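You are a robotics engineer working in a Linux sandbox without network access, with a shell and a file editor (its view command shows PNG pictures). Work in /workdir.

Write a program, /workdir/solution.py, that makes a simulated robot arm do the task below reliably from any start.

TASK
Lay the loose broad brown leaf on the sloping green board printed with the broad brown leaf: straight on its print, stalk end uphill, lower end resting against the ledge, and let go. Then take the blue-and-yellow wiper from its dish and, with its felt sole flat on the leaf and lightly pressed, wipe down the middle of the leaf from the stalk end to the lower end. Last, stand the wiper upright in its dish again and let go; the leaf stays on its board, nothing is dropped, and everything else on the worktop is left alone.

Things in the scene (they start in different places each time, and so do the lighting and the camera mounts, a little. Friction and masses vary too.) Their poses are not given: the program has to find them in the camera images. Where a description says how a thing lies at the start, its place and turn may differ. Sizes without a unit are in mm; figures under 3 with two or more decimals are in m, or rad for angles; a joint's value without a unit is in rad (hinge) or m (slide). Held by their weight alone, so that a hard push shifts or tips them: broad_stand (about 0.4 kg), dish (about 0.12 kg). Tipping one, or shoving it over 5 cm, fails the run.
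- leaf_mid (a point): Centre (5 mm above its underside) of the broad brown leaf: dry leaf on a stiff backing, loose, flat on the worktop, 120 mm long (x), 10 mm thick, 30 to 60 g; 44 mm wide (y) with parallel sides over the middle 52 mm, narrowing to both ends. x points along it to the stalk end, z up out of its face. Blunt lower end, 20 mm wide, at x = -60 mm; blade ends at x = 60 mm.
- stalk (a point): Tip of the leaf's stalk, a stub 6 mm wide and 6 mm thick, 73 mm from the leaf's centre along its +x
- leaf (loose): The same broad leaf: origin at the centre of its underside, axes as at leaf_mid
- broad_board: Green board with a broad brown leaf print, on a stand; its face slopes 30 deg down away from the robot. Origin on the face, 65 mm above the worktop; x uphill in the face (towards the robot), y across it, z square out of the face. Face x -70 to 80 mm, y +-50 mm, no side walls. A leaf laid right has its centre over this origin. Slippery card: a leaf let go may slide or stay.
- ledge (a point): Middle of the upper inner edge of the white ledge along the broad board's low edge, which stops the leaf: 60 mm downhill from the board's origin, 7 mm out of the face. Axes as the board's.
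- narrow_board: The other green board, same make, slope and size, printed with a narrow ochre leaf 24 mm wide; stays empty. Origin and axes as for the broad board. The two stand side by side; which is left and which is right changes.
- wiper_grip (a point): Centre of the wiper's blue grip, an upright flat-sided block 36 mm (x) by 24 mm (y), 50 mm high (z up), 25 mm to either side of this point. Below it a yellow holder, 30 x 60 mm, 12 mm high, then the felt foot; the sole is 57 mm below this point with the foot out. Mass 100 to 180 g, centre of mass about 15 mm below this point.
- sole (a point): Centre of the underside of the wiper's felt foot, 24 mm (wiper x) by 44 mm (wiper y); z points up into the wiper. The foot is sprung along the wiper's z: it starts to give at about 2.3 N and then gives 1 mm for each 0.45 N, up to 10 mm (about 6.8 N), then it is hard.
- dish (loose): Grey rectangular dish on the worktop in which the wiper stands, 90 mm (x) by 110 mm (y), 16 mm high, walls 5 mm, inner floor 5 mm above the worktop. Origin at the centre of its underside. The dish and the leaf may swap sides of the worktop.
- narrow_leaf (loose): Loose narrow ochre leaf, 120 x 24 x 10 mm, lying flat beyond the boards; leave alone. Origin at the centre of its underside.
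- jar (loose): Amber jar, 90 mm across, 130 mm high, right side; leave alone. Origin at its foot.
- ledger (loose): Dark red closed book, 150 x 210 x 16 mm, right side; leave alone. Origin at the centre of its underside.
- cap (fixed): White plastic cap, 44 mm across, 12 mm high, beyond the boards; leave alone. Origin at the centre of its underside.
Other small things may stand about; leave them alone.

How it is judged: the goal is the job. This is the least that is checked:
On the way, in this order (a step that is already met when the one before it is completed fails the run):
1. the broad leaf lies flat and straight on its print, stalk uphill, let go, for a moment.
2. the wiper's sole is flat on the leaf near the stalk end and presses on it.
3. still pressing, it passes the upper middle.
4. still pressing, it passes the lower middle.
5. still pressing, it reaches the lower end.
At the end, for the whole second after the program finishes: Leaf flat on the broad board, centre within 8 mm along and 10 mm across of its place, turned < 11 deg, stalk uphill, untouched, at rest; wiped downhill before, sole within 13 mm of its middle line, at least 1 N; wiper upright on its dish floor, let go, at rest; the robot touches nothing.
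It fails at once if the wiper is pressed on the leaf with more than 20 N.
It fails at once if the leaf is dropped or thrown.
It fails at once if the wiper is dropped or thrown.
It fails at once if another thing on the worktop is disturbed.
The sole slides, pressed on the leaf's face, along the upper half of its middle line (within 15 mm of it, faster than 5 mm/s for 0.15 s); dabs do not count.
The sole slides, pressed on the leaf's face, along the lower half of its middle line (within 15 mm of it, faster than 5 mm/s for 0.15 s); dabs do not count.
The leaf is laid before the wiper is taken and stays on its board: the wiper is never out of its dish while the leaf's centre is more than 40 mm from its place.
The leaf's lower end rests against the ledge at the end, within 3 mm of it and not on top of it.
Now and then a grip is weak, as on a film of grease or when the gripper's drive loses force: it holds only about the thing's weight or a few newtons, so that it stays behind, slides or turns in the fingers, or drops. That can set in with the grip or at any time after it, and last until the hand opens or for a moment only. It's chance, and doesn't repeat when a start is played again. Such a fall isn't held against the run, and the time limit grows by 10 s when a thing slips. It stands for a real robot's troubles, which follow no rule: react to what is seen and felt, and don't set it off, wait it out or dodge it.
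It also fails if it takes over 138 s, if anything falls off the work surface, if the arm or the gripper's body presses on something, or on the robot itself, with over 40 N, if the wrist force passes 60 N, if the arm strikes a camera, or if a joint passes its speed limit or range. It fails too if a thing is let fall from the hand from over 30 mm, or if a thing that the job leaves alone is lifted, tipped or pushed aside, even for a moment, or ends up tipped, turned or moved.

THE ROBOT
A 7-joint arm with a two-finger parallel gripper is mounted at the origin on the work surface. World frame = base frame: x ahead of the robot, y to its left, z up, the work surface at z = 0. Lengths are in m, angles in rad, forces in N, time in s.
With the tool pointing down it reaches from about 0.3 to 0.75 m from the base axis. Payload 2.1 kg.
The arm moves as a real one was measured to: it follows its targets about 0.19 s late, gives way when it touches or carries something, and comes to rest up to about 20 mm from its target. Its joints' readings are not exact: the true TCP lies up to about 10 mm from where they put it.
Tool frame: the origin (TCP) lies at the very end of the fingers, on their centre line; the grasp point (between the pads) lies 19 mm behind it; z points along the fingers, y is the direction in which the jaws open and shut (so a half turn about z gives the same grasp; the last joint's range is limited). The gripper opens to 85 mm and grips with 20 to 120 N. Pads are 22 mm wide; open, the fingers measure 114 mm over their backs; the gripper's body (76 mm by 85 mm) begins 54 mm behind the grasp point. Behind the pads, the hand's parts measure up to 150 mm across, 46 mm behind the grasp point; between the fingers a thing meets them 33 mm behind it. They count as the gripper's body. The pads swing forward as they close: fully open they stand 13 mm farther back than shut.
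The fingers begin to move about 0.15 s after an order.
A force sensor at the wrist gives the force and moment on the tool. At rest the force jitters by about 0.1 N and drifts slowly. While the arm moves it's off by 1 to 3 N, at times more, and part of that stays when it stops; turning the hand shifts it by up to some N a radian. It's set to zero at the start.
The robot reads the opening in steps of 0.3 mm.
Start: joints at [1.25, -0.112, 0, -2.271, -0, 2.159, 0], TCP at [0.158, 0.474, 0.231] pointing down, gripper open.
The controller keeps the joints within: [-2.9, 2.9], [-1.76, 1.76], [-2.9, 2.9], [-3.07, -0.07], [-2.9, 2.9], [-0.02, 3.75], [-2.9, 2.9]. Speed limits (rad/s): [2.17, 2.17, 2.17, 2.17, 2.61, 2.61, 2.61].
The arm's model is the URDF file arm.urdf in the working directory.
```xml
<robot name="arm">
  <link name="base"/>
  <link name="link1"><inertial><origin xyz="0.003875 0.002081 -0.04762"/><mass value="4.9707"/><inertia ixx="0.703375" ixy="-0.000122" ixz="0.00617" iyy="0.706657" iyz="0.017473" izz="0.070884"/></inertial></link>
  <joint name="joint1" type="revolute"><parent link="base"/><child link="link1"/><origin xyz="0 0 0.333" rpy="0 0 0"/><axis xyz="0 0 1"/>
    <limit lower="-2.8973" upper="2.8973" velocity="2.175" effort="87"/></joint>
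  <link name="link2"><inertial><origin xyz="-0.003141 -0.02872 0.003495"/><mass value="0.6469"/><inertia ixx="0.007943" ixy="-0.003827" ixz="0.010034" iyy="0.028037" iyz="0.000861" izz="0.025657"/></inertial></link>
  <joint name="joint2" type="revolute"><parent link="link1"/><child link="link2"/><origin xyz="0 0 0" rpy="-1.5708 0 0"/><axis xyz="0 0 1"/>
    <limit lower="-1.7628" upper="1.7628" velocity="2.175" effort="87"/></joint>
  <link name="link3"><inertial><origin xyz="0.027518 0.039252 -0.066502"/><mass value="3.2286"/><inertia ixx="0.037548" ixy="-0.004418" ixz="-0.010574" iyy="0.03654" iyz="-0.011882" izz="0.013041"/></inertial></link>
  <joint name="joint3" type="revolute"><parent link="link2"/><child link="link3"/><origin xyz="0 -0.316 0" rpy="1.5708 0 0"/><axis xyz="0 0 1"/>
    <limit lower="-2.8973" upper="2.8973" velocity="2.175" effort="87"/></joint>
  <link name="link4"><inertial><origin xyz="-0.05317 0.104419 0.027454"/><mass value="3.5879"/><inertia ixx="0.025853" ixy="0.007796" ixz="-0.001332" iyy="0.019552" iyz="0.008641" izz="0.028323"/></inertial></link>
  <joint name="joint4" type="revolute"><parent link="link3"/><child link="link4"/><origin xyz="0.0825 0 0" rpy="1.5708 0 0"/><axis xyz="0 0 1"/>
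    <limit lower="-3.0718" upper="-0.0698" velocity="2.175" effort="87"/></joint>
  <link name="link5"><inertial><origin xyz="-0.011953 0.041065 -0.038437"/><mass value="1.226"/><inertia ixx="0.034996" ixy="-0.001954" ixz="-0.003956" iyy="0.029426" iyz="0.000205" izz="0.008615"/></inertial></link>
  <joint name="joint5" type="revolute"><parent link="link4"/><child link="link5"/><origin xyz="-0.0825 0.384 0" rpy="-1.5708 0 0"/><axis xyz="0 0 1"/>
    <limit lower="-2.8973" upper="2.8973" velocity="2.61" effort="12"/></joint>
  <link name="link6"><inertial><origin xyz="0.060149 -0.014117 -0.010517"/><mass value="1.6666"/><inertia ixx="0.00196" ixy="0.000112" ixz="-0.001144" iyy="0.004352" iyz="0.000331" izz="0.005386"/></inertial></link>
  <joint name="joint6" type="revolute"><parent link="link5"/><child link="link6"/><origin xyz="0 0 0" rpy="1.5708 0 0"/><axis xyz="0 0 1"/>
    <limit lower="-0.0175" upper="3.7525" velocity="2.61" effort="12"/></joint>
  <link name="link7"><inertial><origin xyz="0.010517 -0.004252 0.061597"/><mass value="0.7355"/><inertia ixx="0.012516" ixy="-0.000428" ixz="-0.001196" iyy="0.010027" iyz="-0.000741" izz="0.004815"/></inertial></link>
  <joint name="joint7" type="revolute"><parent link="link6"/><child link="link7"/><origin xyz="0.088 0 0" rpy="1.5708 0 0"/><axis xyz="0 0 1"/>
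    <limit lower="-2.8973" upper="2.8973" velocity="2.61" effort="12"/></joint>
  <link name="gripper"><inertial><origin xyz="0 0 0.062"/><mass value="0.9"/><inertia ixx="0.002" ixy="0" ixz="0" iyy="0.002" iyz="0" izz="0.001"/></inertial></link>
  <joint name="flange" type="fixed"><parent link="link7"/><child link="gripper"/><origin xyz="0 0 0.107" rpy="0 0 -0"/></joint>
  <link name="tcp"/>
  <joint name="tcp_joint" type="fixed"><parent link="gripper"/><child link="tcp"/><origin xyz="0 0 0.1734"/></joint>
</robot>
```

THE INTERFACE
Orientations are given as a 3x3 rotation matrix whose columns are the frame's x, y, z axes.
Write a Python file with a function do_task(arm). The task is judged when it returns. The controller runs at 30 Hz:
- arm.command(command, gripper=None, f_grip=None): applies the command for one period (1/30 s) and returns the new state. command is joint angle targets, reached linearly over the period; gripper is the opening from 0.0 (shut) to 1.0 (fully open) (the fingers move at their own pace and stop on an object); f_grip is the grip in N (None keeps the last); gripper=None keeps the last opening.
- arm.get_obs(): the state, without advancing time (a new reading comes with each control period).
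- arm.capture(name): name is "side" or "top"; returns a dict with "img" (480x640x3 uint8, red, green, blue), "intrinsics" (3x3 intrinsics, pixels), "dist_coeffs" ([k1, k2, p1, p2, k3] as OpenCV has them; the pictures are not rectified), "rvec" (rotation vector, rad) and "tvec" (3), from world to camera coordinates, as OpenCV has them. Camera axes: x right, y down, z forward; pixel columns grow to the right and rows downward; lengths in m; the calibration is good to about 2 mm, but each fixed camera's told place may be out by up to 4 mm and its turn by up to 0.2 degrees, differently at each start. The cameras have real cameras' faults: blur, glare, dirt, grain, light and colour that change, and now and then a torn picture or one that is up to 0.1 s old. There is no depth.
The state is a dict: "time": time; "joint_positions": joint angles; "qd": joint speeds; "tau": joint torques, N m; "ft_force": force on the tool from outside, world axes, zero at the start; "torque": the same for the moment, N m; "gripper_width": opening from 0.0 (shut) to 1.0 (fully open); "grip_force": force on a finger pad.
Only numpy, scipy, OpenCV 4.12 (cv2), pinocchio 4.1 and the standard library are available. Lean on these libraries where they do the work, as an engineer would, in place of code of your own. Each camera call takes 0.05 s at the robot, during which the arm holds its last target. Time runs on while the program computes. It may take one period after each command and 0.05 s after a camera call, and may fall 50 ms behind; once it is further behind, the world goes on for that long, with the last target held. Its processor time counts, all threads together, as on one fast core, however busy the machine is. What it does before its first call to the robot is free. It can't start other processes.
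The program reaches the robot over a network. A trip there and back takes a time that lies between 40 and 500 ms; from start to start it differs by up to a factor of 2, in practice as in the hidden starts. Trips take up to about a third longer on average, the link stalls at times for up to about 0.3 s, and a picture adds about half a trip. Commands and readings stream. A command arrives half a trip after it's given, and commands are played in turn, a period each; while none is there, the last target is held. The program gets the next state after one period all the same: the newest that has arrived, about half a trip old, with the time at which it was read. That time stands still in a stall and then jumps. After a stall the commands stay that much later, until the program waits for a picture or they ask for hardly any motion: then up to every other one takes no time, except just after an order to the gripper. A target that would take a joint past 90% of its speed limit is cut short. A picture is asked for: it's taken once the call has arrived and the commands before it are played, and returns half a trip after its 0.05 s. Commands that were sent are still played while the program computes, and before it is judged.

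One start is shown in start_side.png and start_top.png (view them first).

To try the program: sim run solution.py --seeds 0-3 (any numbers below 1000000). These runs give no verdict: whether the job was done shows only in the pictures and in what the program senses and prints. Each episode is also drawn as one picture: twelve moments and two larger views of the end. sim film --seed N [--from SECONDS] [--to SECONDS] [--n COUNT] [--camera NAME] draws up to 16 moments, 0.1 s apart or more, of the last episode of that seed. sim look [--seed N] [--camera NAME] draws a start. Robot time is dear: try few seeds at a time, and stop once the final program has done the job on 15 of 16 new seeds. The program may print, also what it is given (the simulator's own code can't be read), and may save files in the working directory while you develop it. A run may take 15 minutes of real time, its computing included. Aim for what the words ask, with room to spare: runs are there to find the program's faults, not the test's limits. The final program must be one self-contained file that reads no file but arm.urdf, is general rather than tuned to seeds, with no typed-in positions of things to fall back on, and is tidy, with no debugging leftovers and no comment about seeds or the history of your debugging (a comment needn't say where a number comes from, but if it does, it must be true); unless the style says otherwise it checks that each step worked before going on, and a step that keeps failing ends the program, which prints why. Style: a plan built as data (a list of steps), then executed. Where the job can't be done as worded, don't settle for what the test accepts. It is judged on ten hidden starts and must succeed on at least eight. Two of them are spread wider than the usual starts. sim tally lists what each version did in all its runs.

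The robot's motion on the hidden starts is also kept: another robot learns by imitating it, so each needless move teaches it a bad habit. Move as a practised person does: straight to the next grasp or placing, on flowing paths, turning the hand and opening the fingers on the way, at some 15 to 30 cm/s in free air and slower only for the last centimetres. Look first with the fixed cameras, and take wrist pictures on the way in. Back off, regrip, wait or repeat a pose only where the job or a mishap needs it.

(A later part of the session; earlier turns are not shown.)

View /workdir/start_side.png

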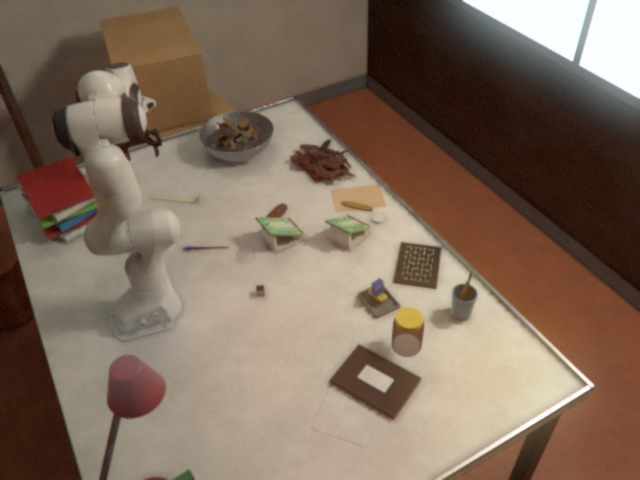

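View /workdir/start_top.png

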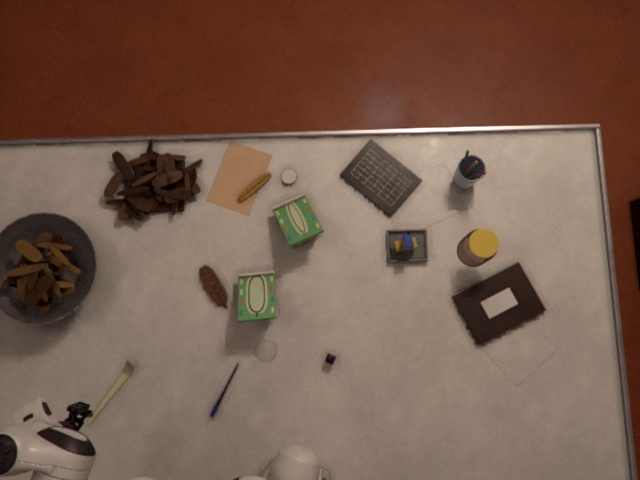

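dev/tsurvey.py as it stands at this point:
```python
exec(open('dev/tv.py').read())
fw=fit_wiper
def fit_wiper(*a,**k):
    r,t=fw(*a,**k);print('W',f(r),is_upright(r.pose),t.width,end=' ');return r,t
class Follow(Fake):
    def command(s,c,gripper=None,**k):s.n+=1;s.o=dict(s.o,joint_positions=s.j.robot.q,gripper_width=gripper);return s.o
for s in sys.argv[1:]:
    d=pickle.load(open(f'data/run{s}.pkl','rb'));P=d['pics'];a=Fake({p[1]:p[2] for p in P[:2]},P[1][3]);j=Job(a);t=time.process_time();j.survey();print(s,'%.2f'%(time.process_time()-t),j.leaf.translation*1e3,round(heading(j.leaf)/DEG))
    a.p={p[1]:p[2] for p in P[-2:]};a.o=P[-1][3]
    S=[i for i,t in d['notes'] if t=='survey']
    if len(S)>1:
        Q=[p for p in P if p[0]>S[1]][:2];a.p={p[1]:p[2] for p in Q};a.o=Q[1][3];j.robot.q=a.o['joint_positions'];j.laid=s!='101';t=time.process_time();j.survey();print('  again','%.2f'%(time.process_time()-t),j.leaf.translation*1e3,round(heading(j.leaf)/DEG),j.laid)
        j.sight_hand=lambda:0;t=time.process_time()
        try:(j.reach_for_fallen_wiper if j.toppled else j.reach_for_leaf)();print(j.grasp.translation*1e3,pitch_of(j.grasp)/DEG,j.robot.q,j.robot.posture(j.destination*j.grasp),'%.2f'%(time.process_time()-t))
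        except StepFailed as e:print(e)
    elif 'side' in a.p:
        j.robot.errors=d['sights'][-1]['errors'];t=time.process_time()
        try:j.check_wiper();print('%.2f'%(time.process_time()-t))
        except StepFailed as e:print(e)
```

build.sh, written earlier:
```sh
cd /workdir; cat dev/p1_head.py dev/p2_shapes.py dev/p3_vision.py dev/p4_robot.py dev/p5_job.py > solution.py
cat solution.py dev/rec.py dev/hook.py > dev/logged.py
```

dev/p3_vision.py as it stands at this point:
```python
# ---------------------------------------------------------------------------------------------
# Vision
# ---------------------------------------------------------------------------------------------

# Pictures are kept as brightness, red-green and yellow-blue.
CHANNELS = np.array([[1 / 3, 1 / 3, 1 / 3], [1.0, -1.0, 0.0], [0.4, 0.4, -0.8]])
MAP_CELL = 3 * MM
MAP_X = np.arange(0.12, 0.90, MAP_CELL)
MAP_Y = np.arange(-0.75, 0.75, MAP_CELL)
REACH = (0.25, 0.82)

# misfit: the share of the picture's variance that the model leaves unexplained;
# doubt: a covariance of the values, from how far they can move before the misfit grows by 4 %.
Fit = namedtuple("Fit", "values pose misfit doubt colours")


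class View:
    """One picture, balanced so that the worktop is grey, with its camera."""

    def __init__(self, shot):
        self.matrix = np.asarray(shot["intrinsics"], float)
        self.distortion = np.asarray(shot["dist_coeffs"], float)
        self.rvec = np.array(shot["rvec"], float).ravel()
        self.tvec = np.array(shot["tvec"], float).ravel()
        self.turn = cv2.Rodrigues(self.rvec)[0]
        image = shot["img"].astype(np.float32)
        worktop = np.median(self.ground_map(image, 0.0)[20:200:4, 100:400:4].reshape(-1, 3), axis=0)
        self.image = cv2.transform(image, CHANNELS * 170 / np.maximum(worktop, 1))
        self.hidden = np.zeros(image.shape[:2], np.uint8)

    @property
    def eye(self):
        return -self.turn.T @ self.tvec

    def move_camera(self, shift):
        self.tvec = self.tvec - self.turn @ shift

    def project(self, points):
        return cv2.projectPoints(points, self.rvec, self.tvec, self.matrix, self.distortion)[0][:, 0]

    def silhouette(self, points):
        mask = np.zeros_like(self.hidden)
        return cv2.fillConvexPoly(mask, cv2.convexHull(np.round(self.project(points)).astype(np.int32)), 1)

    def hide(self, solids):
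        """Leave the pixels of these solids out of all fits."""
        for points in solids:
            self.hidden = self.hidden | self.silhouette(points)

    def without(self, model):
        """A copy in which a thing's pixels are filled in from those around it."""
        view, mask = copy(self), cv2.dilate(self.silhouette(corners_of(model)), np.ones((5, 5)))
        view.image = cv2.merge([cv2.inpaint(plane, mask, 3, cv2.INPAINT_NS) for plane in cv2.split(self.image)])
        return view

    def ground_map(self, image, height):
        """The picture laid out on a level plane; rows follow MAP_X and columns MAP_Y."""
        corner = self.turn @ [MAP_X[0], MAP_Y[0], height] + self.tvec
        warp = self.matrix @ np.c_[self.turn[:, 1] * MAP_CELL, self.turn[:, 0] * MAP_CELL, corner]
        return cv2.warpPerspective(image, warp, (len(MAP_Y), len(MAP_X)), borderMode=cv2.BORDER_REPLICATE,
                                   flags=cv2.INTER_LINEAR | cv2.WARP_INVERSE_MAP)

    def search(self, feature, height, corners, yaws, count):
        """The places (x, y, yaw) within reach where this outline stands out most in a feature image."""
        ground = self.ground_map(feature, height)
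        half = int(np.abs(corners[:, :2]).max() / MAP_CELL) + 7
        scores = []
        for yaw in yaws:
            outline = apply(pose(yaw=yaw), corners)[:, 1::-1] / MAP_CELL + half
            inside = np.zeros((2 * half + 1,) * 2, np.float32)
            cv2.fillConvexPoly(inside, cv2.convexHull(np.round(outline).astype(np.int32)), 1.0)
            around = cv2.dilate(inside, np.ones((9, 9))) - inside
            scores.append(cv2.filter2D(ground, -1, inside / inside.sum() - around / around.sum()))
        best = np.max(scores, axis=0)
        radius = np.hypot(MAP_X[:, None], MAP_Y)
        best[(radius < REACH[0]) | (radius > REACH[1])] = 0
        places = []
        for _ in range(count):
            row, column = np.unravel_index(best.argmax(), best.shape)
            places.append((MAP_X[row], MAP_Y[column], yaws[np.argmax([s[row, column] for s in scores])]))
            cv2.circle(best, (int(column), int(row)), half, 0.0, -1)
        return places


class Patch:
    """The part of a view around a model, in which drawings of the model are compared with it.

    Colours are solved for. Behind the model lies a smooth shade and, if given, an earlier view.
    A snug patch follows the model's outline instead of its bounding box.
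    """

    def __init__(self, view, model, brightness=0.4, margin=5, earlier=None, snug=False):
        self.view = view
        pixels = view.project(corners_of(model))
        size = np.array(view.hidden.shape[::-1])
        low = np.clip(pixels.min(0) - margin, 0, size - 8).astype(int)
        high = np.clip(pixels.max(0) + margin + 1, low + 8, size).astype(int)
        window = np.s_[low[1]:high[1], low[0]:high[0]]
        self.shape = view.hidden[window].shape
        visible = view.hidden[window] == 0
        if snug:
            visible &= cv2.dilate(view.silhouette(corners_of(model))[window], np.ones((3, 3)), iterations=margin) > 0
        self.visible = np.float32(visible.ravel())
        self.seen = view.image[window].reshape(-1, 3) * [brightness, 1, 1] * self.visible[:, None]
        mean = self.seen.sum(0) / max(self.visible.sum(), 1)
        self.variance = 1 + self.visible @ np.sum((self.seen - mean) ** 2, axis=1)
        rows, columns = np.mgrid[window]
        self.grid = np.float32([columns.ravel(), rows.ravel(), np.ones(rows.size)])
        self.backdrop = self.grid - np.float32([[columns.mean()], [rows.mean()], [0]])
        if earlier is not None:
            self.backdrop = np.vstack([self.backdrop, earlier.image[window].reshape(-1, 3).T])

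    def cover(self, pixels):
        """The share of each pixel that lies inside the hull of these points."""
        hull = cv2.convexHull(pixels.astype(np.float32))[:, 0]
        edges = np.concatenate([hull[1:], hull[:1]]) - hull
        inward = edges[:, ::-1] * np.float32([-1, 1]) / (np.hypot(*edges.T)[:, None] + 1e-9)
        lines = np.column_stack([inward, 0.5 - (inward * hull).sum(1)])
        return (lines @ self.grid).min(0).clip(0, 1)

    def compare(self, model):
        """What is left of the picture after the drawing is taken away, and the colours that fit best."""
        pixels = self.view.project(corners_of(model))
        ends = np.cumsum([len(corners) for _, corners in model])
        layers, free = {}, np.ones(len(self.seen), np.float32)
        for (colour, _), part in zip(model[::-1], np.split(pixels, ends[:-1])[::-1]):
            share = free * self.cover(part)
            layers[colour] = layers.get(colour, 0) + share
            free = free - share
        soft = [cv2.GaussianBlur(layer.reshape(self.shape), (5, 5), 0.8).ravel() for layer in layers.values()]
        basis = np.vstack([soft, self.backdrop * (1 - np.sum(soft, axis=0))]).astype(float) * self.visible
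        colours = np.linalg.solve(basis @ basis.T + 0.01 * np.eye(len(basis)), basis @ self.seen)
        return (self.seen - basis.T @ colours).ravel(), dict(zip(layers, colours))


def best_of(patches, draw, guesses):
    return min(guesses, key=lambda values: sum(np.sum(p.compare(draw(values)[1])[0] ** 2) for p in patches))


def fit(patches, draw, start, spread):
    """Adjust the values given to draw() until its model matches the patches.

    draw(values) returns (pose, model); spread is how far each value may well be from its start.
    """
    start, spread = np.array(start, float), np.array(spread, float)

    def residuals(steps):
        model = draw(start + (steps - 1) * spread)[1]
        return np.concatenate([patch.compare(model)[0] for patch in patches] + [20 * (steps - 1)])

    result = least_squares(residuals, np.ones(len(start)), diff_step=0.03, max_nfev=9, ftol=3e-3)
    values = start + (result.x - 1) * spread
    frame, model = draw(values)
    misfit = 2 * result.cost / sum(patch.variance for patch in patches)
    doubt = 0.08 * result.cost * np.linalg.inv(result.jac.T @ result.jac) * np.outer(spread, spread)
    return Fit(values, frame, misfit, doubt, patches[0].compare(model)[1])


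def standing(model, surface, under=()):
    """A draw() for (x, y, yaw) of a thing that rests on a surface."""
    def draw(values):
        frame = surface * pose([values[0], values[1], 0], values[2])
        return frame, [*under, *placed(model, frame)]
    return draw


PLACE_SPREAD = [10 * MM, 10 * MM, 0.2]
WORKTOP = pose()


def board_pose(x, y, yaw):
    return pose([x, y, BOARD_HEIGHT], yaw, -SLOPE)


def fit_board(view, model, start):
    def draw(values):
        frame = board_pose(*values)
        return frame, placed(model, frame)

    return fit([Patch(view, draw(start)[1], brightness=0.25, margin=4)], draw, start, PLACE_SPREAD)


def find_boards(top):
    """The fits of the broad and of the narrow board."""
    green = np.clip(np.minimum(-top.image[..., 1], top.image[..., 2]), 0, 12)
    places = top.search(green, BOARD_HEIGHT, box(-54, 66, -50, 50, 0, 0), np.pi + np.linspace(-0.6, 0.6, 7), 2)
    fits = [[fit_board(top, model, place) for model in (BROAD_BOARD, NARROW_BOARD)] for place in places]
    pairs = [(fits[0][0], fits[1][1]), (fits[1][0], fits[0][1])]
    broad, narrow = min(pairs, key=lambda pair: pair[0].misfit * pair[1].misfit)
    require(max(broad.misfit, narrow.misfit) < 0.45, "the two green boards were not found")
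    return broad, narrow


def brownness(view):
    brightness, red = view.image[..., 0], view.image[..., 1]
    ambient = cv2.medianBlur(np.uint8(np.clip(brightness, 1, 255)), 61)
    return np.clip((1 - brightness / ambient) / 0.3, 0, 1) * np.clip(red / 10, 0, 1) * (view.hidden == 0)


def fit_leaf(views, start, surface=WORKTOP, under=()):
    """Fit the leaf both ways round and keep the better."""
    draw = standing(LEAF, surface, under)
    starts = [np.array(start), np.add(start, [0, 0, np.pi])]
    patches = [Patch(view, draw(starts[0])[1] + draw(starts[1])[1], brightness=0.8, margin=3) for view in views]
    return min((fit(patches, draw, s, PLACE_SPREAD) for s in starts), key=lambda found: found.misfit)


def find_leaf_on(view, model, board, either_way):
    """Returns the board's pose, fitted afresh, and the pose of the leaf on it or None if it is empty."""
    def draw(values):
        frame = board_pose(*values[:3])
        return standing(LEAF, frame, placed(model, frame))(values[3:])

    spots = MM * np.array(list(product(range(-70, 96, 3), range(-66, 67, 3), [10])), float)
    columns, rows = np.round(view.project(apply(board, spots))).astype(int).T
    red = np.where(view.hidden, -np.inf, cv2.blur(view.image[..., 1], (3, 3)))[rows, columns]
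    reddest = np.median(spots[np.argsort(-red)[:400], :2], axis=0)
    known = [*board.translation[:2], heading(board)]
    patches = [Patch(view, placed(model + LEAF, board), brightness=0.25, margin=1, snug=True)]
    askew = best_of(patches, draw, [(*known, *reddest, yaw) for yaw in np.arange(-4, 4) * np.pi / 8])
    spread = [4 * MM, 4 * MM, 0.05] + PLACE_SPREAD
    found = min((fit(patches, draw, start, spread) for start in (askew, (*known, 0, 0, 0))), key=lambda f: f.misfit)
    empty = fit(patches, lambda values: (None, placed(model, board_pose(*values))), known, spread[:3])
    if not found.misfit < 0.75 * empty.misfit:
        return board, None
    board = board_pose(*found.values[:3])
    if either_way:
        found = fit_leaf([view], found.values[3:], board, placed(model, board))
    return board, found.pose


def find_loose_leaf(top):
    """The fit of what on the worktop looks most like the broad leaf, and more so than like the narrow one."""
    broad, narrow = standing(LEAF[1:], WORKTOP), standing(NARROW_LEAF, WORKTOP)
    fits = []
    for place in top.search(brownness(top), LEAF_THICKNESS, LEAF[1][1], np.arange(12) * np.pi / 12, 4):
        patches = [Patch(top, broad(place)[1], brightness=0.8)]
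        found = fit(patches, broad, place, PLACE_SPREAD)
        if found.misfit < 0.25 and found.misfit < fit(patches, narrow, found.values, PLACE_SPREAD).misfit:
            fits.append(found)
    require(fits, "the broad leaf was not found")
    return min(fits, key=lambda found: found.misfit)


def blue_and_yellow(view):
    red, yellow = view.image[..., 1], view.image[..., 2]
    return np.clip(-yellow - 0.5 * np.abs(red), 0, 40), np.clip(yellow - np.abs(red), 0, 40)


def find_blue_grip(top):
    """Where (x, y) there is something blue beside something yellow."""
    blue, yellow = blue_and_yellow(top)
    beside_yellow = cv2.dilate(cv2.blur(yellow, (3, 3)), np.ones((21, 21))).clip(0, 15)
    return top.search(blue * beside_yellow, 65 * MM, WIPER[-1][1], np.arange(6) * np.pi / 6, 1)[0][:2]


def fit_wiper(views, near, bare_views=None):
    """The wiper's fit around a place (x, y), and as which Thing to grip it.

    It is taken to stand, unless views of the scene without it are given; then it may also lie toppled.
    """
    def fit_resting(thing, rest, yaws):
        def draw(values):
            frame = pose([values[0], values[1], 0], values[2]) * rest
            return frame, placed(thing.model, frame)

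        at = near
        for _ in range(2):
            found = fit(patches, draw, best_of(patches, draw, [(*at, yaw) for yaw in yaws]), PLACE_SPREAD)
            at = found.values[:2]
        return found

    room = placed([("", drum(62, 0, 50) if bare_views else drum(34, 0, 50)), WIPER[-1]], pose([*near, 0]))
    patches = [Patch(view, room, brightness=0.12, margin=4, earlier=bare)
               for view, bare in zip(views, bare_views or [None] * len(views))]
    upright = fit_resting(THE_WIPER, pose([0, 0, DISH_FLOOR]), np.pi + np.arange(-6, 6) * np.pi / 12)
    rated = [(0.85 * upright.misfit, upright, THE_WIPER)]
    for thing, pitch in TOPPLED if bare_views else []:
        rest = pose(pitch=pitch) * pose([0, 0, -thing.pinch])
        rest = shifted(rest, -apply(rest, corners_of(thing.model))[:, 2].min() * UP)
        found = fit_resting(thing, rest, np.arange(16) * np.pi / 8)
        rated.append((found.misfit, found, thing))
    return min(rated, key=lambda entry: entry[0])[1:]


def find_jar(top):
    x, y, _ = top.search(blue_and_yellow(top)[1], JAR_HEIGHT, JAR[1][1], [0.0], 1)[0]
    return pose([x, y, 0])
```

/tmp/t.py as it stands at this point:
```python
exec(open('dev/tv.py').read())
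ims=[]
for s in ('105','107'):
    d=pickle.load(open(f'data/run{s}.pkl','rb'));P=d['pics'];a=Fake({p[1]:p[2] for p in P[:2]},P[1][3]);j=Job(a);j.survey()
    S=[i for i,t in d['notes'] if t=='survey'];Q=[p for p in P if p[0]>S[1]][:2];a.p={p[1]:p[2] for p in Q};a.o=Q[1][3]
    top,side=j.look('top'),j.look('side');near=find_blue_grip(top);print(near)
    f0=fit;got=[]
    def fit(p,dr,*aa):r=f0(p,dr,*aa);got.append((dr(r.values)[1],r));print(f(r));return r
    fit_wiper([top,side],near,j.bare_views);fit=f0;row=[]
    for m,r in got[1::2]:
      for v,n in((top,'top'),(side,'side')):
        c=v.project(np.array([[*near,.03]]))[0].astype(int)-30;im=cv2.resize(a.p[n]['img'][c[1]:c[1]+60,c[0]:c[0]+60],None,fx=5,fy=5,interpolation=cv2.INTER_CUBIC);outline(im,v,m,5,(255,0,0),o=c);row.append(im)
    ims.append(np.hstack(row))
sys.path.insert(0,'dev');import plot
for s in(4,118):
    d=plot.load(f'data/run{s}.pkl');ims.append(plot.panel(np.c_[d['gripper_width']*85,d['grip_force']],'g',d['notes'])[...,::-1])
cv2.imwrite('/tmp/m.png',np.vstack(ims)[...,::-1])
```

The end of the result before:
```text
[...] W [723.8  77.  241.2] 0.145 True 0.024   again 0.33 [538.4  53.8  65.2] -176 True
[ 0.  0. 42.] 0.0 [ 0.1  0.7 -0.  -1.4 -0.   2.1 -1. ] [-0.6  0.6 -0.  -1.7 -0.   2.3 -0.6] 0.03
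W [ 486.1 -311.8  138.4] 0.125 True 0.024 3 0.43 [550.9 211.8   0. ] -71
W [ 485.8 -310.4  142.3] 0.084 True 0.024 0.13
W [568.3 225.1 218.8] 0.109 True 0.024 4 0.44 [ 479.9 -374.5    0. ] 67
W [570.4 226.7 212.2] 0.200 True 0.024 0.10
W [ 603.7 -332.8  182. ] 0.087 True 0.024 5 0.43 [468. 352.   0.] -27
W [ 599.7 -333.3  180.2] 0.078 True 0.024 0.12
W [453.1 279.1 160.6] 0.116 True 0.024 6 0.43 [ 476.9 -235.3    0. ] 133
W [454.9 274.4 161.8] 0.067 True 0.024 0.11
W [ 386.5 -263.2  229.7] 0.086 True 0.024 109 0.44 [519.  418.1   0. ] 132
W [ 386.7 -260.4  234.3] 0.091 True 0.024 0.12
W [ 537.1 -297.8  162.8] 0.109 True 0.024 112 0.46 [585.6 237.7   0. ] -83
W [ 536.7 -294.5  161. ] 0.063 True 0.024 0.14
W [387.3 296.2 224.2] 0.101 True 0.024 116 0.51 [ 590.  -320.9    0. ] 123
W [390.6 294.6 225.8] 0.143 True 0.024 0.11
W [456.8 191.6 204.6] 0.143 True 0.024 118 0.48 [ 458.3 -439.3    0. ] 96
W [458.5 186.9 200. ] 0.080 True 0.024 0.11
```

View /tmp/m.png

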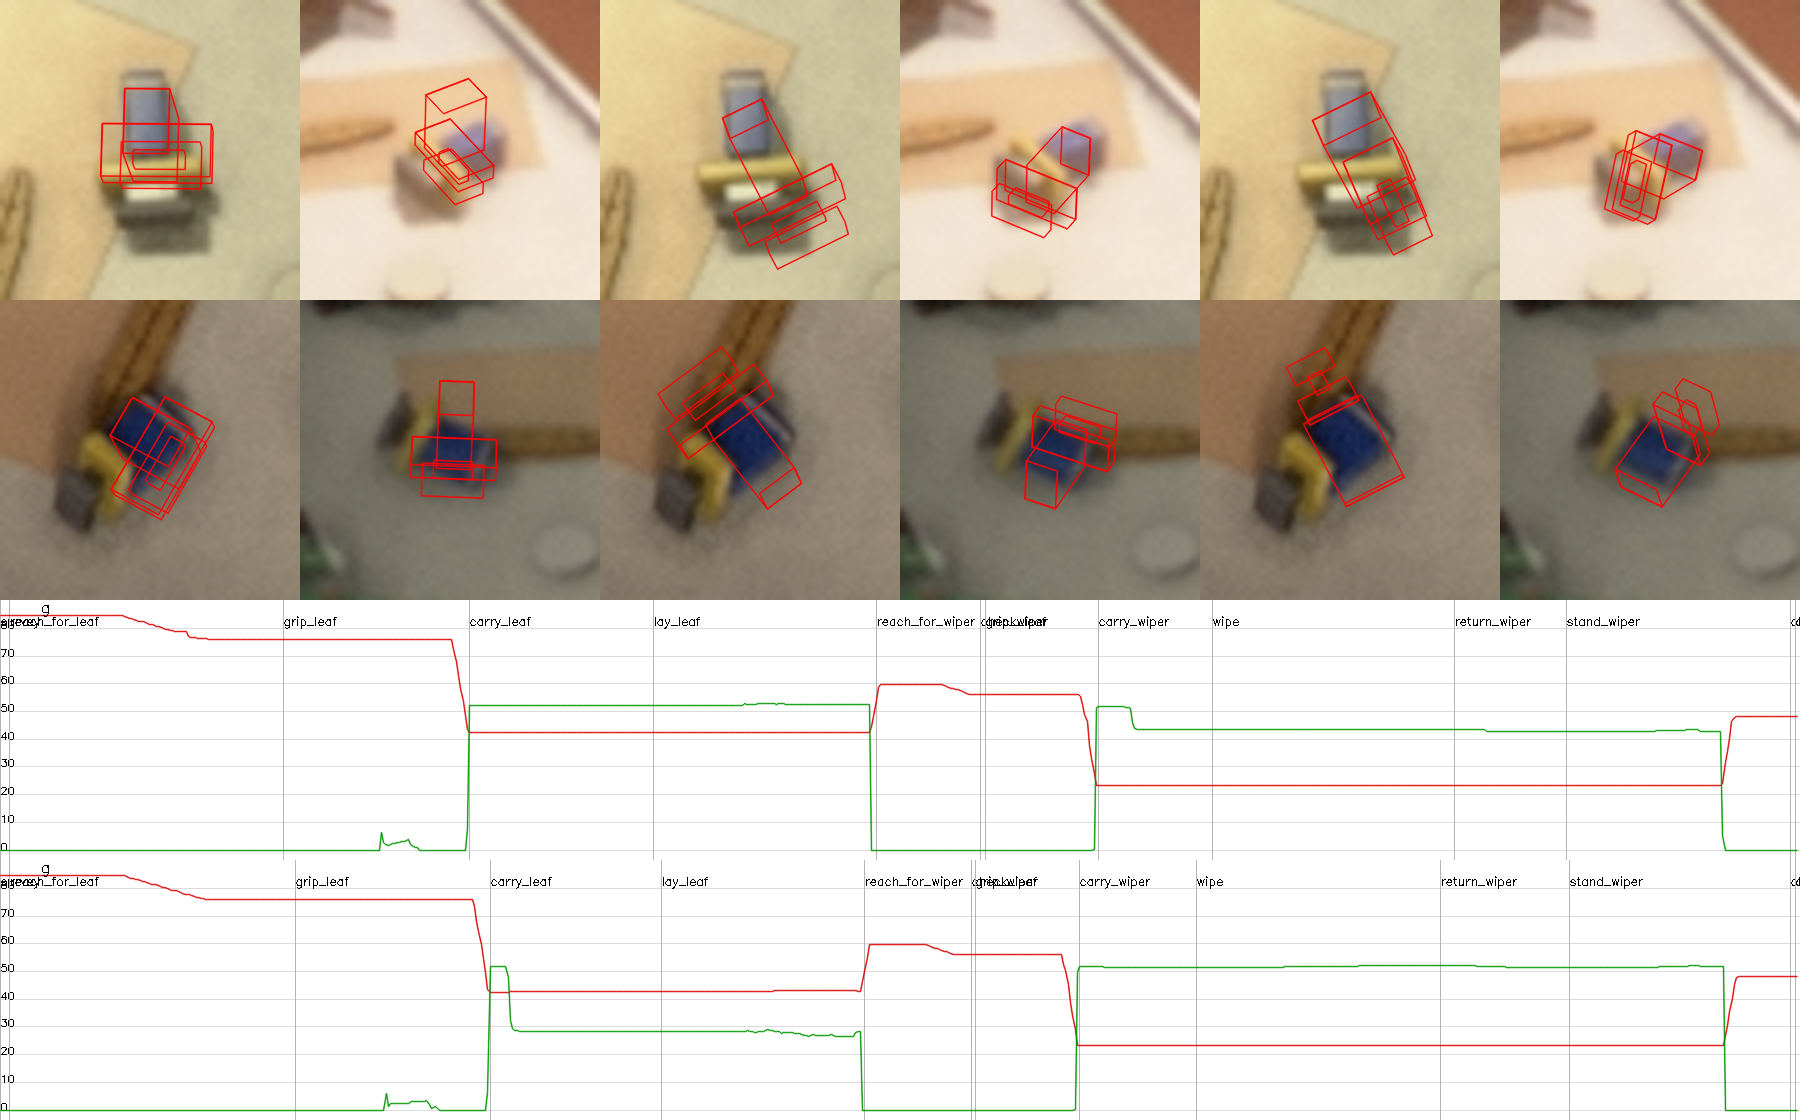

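```bash
cd /workdir; python3 - <<'E'
def rep(s,a,b):
    assert a in s,a
    return s.replace(a,b)
p='dev/p3_vision.py';s=open(p).read()
s=rep(s,"def fit_resting(thing, rest, yaws):","def fit_resting(thing, rest, yaws, offsets):")
s=rep(s,'''        at = near
        for _ in range(2):
            found = fit(patches, draw, best_of(patches, draw, [(*at, yaw) for yaw in yaws]), PLACE_SPREAD)
            at = found.values[:2]
        return found
''','''        guesses = [np.add([*near, 0], step) for step in product(offsets, offsets, yaws)]
        rough = fit(patches, draw, best_of(patches, draw, guesses), PLACE_SPREAD).values
        return fit(patches, draw, best_of(patches, draw, [(*rough[:2], yaw) for yaw in yaws]), PLACE_SPREAD)
''')
s=rep(s,"np.arange(-6, 6) * np.pi / 12)","np.arange(-6, 6) * np.pi / 12, [0])");s=rep(s,"np.arange(16) * np.pi / 8)","np.arange(12) * np.pi / 6, np.array([-18, -6, 6, 18]) * MM)")
open(p,'w').write(s)
E
sh dev/build.sh; python3 /tmp/t.py;OMP_NUM_THREADS=1 python3 dev/tsurvey.py 101 105 107 3 4 5 6 109 112 116 118
```

View /tmp/m.png

```text
(np.float64(0.8160000000000006), np.float64(0.06600000000000072))
[816.   65.6 180.6] 0.219
[816.   65.6 180.1] 0.219
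[795.3  47.2 204.7] 0.244
[794.6  47.4 202.8] 0.242
[798.3  49.5 208.9] 0.201
[798.2  49.8 208.3] 0.201
(np.float64(0.7260000000000005), np.float64(0.08100000000000074))
[724.   77.1 241.3] 0.145
[723.8  77.  241.2] 0.145
[731.5  76.2 239.5] 0.167
[731.5  76.4 239.7] 0.167
[742.   76.2 299.4] 0.137
[742.   76.2 299.7] 0.137
W [388.2 375.5 176.4] 0.066 True 0.024 101 0.49 [ 357.5 -398.9    0. ] 61
W [388.1 375.3 176.4] 0.039 True 0.024   again 0.90 [ 525.3 -229.8    0. ] 121 False
[-20.    0.    1.9] 0.0 [-0.4  0.5 -0.  -2.1 -0.   2.5  0.6] [-0.2  0.9 -0.  -1.1 -0.1  1.5 -0.2] 0.22
W [484.2 303.9 192.6] 0.098 True 0.024 105 0.45 [ 435.3 -406.     0. ] 70
W [816.   65.6 180.1] 0.219 True 0.024   again 0.59 [594.5 110.1  65.2] -179 True
[-6.5  0.  43.1] 19.999999999999996 [ 0.1  0.8 -0.  -1.4 -0.   2.5  0.1] [ 0.6  0.3 -0.1 -2.4 -0.6  3.   0.9] 0.12
W [ 558.3 -390.1  177.6] 0.092 True 0.024 107 0.44 [508.4 256.4   0. ] 60
W [723.8  77.  241.2] 0.145 True 0.024   again 0.59 [538.4  53.8  65.2] -176 True
[ 0.  0. 42.] 0.0 [ 0.1  0.7 -0.  -1.4 -0.   2.1 -1. ] [-0.6  0.6 -0.  -1.7 -0.   2.3 -0.6] 0.03
W [ 486.1 -311.8  138.4] 0.125 True 0.024 3 0.45 [550.9 211.8   0. ] -71
W [ 485.8 -310.4  142.3] 0.084 True 0.024 0.24
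W [568.3 225.1 218.8] 0.109 True 0.024 4 0.48 [ 479.9 -374.5    0. ] 67
W [570.4 226.7 212.2] 0.200 True 0.024 0.21
W [ 603.7 -332.8  182. ] 0.087 True 0.024 5 0.45 [468. 352.   0.] -27
W [ 599.7 -333.3  180.2] 0.078 True 0.024 0.25
W [453.1 279.1 160.6] 0.116 True 0.024 6 0.46 [ 476.9 -235.3    0. ] 133
W [454.9 274.4 161.8] 0.067 True 0.024 0.22
W [ 386.5 -263.2  229.7] 0.086 True 0.024 109 0.45 [519.  418.1   0. ] 132
W [ 386.7 -260.4  234.3] 0.091 True 0.024 0.23
W [ 537.1 -297.8  162.8] 0.109 True 0.024 112 0.44 [585.6 237.7   0. ] -83
W [ 536.7 -294.5  161. ] 0.063 True 0.024 0.23
W [387.3 296.2 224.2] 0.101 True 0.024 116 0.46 [ 590.  -320.9    0. ] 123
W [390.6 294.6 225.8] 0.143 True 0.024 0.19
W [456.8 191.6 204.6] 0.143 True 0.024 118 0.47 [ 458.3 -439.3    0. ] 96
W [458.5 186.9 200. ] 0.080 True 0.024 0.23
```

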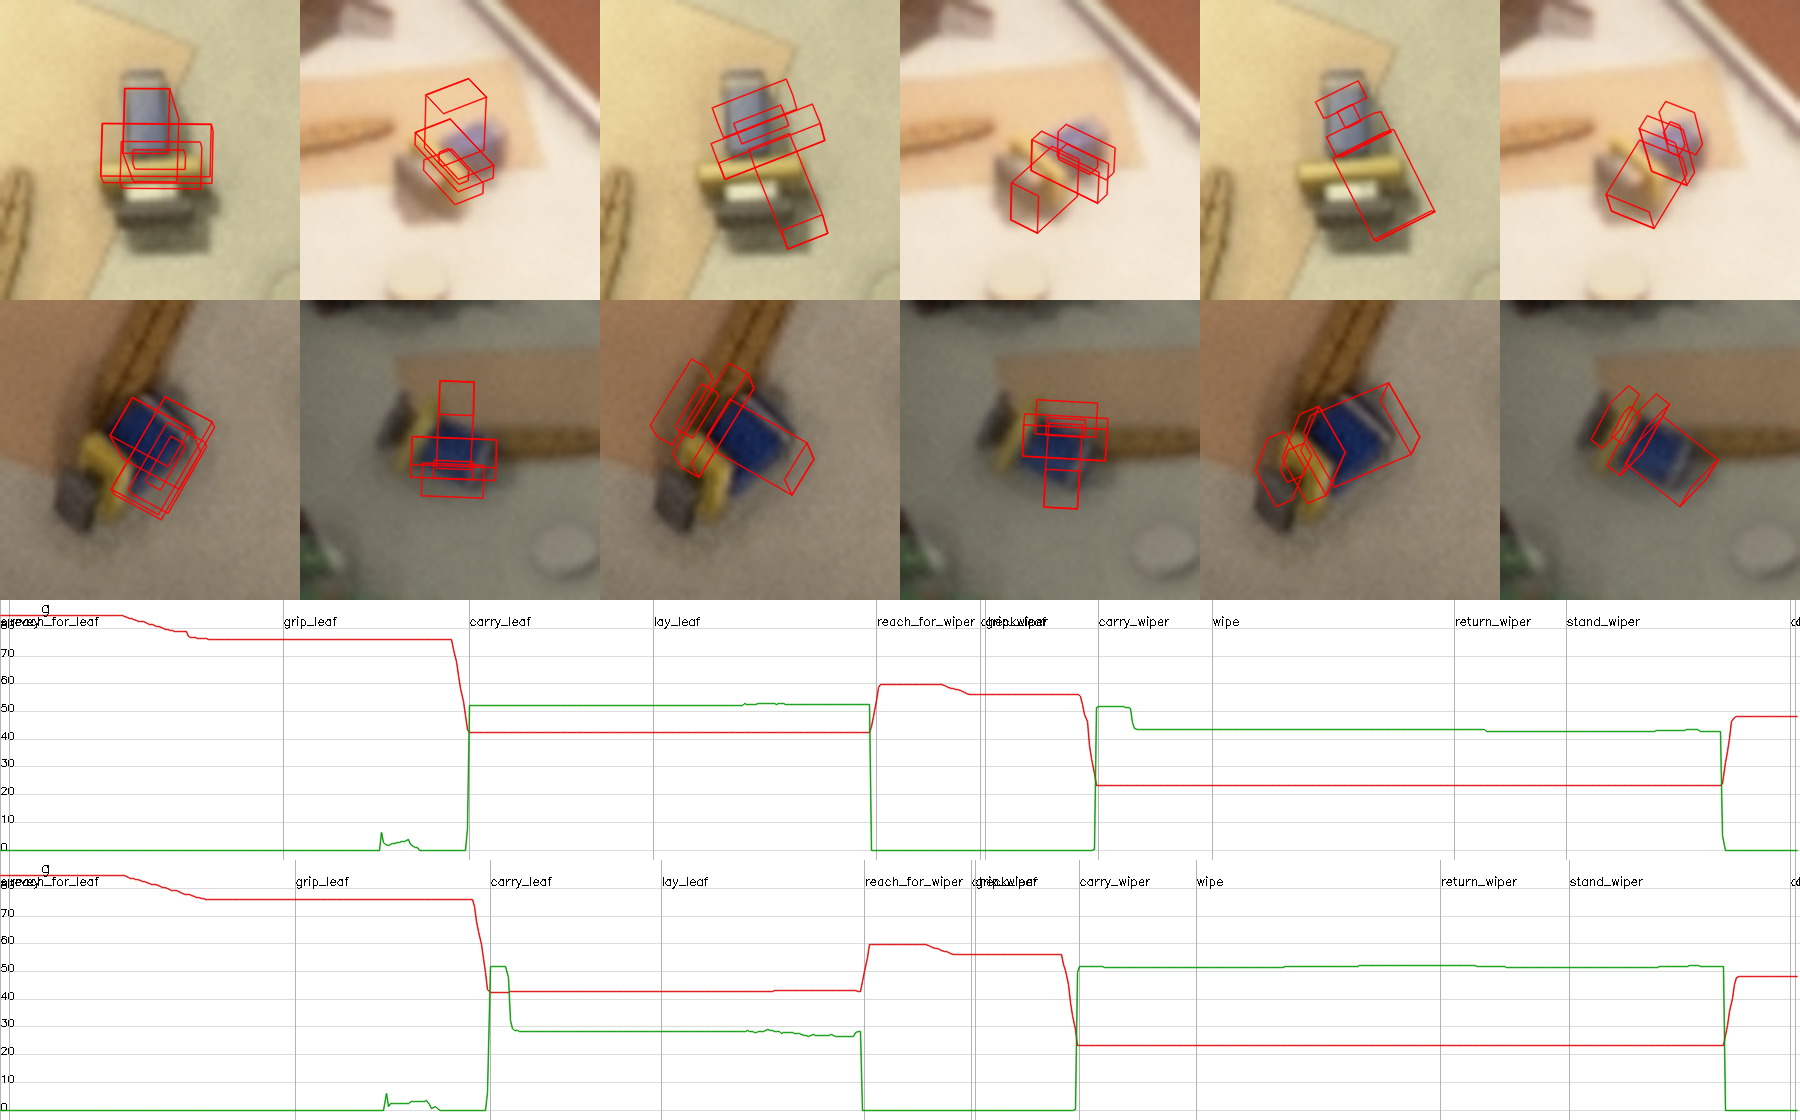

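```bash
cd /workdir; python3 - <<'E'
s=open('/tmp/t.py').read()
s=s.replace("fit_wiper([top,side],near,j.bare_views);fit=f0;row=[]","""fit=f0;row=[];got=[]
    for vs,bs in(([top],j.bare_views),([side],j.bare_views[1:]),([top,side],j.bare_views)):
        th,pi=TOPPLED[s=='107'];rest=pose(pitch=pi)*pose([0,0,-th.pinch]);rest=shifted(rest,-apply(rest,corners_of(th.model))[:,2].min()*UP)
        dr=lambda v:(None,placed(th.model,pose([v[0],v[1],0],v[2])*rest))
        ps=[Patch(v,placed([('',drum(70,0,70))],pose([*near,0])),.12,earlier=b) for v,b in zip(vs,bs)]
        g=best_of(ps,dr,[np.add([*near,0],x) for x in product(np.arange(-30,31,6)*MM,np.arange(-24,25,6)*MM,np.arange(-4,4)*.2)]);r=fit(ps,dr,g,PLACE_SPREAD);print(g*1e3,f(r),r.colours);got+=[0,(dr(r.values)[1],r)]""")
open('/tmp/t5.py','w').write(s)
E
python3 /tmp/t5.py
```

View /tmp/m.png

```text
(np.float64(0.8160000000000006), np.float64(0.06600000000000072))
[846.  72.   0.] [850.3  73.5   4.3] 0.117 {'grip': array([22.6, 17. , 18. ]), 'grip side': array([ 16.6,  -5.2, -27.7]), 'holder': array([19. ,  8.4, 14. ]), 'holder side': array([19.2, 14.6, 52.2]), 'felt': array([15.3,  0.9,  3.2])}
[822.  72. 600.] [823.9  72.2  36. ] 0.091 {'grip': array([ 14.5,   4.8, -26.7]), 'grip side': array([14.4, 17.4, 30.7]), 'holder': array([15. ,  8.4, 10. ]), 'holder side': array([11.1, 13.2, 15.3]), 'felt': array([14.8, 11.4, 14.2])}
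[846.  72.   0.] [850.4  73.4   4.4] 0.136 {'grip': array([22.6, 17. , 18.2]), 'grip side': array([ 16.6,  -5.2, -27.7]), 'holder': array([18.9,  8.3, 13.7]), 'holder side': array([19.2, 14.6, 52.1]), 'felt': array([15.3,  0.9,  3.3])}
(np.float64(0.7260000000000005), np.float64(0.08100000000000074))
[750.  93. 600.] [748.7  91.6  32. ] 0.105 {'grip': array([ 7.8, 29.4, 43. ]), 'grip side': array([  8.2, -13.3, -48. ]), 'holder': array([16.3, -1.5, -2.1]), 'holder side': array([18.5, -0.3, -1. ]), 'felt': array([20.6, -0.9, -1.9])}
[ 738.   87. -800.] [736.8  87.5 -45.8] 0.057 {'grip': array([ 3.1, 23.3, 45.4]), 'grip side': array([ 10.3, -11.1, -40.8]), 'holder': array([ 7.6, 22.5, 37.3]), 'holder side': array([15.8, 16.7, 53.2]), 'felt': array([ 8.9, 10. ,  9.5])}
[750.  93. 600.] [748.2  91.9  31.3] 0.106 {'grip': array([ 7.7, 28.8, 41.6]), 'grip side': array([  8.2, -13.4, -47.9]), 'holder': array([16.4, -1.5, -2. ]), 'holder side': array([18.4, -0.4, -1. ]), 'felt': array([20.6, -0.8, -1.7])}
```

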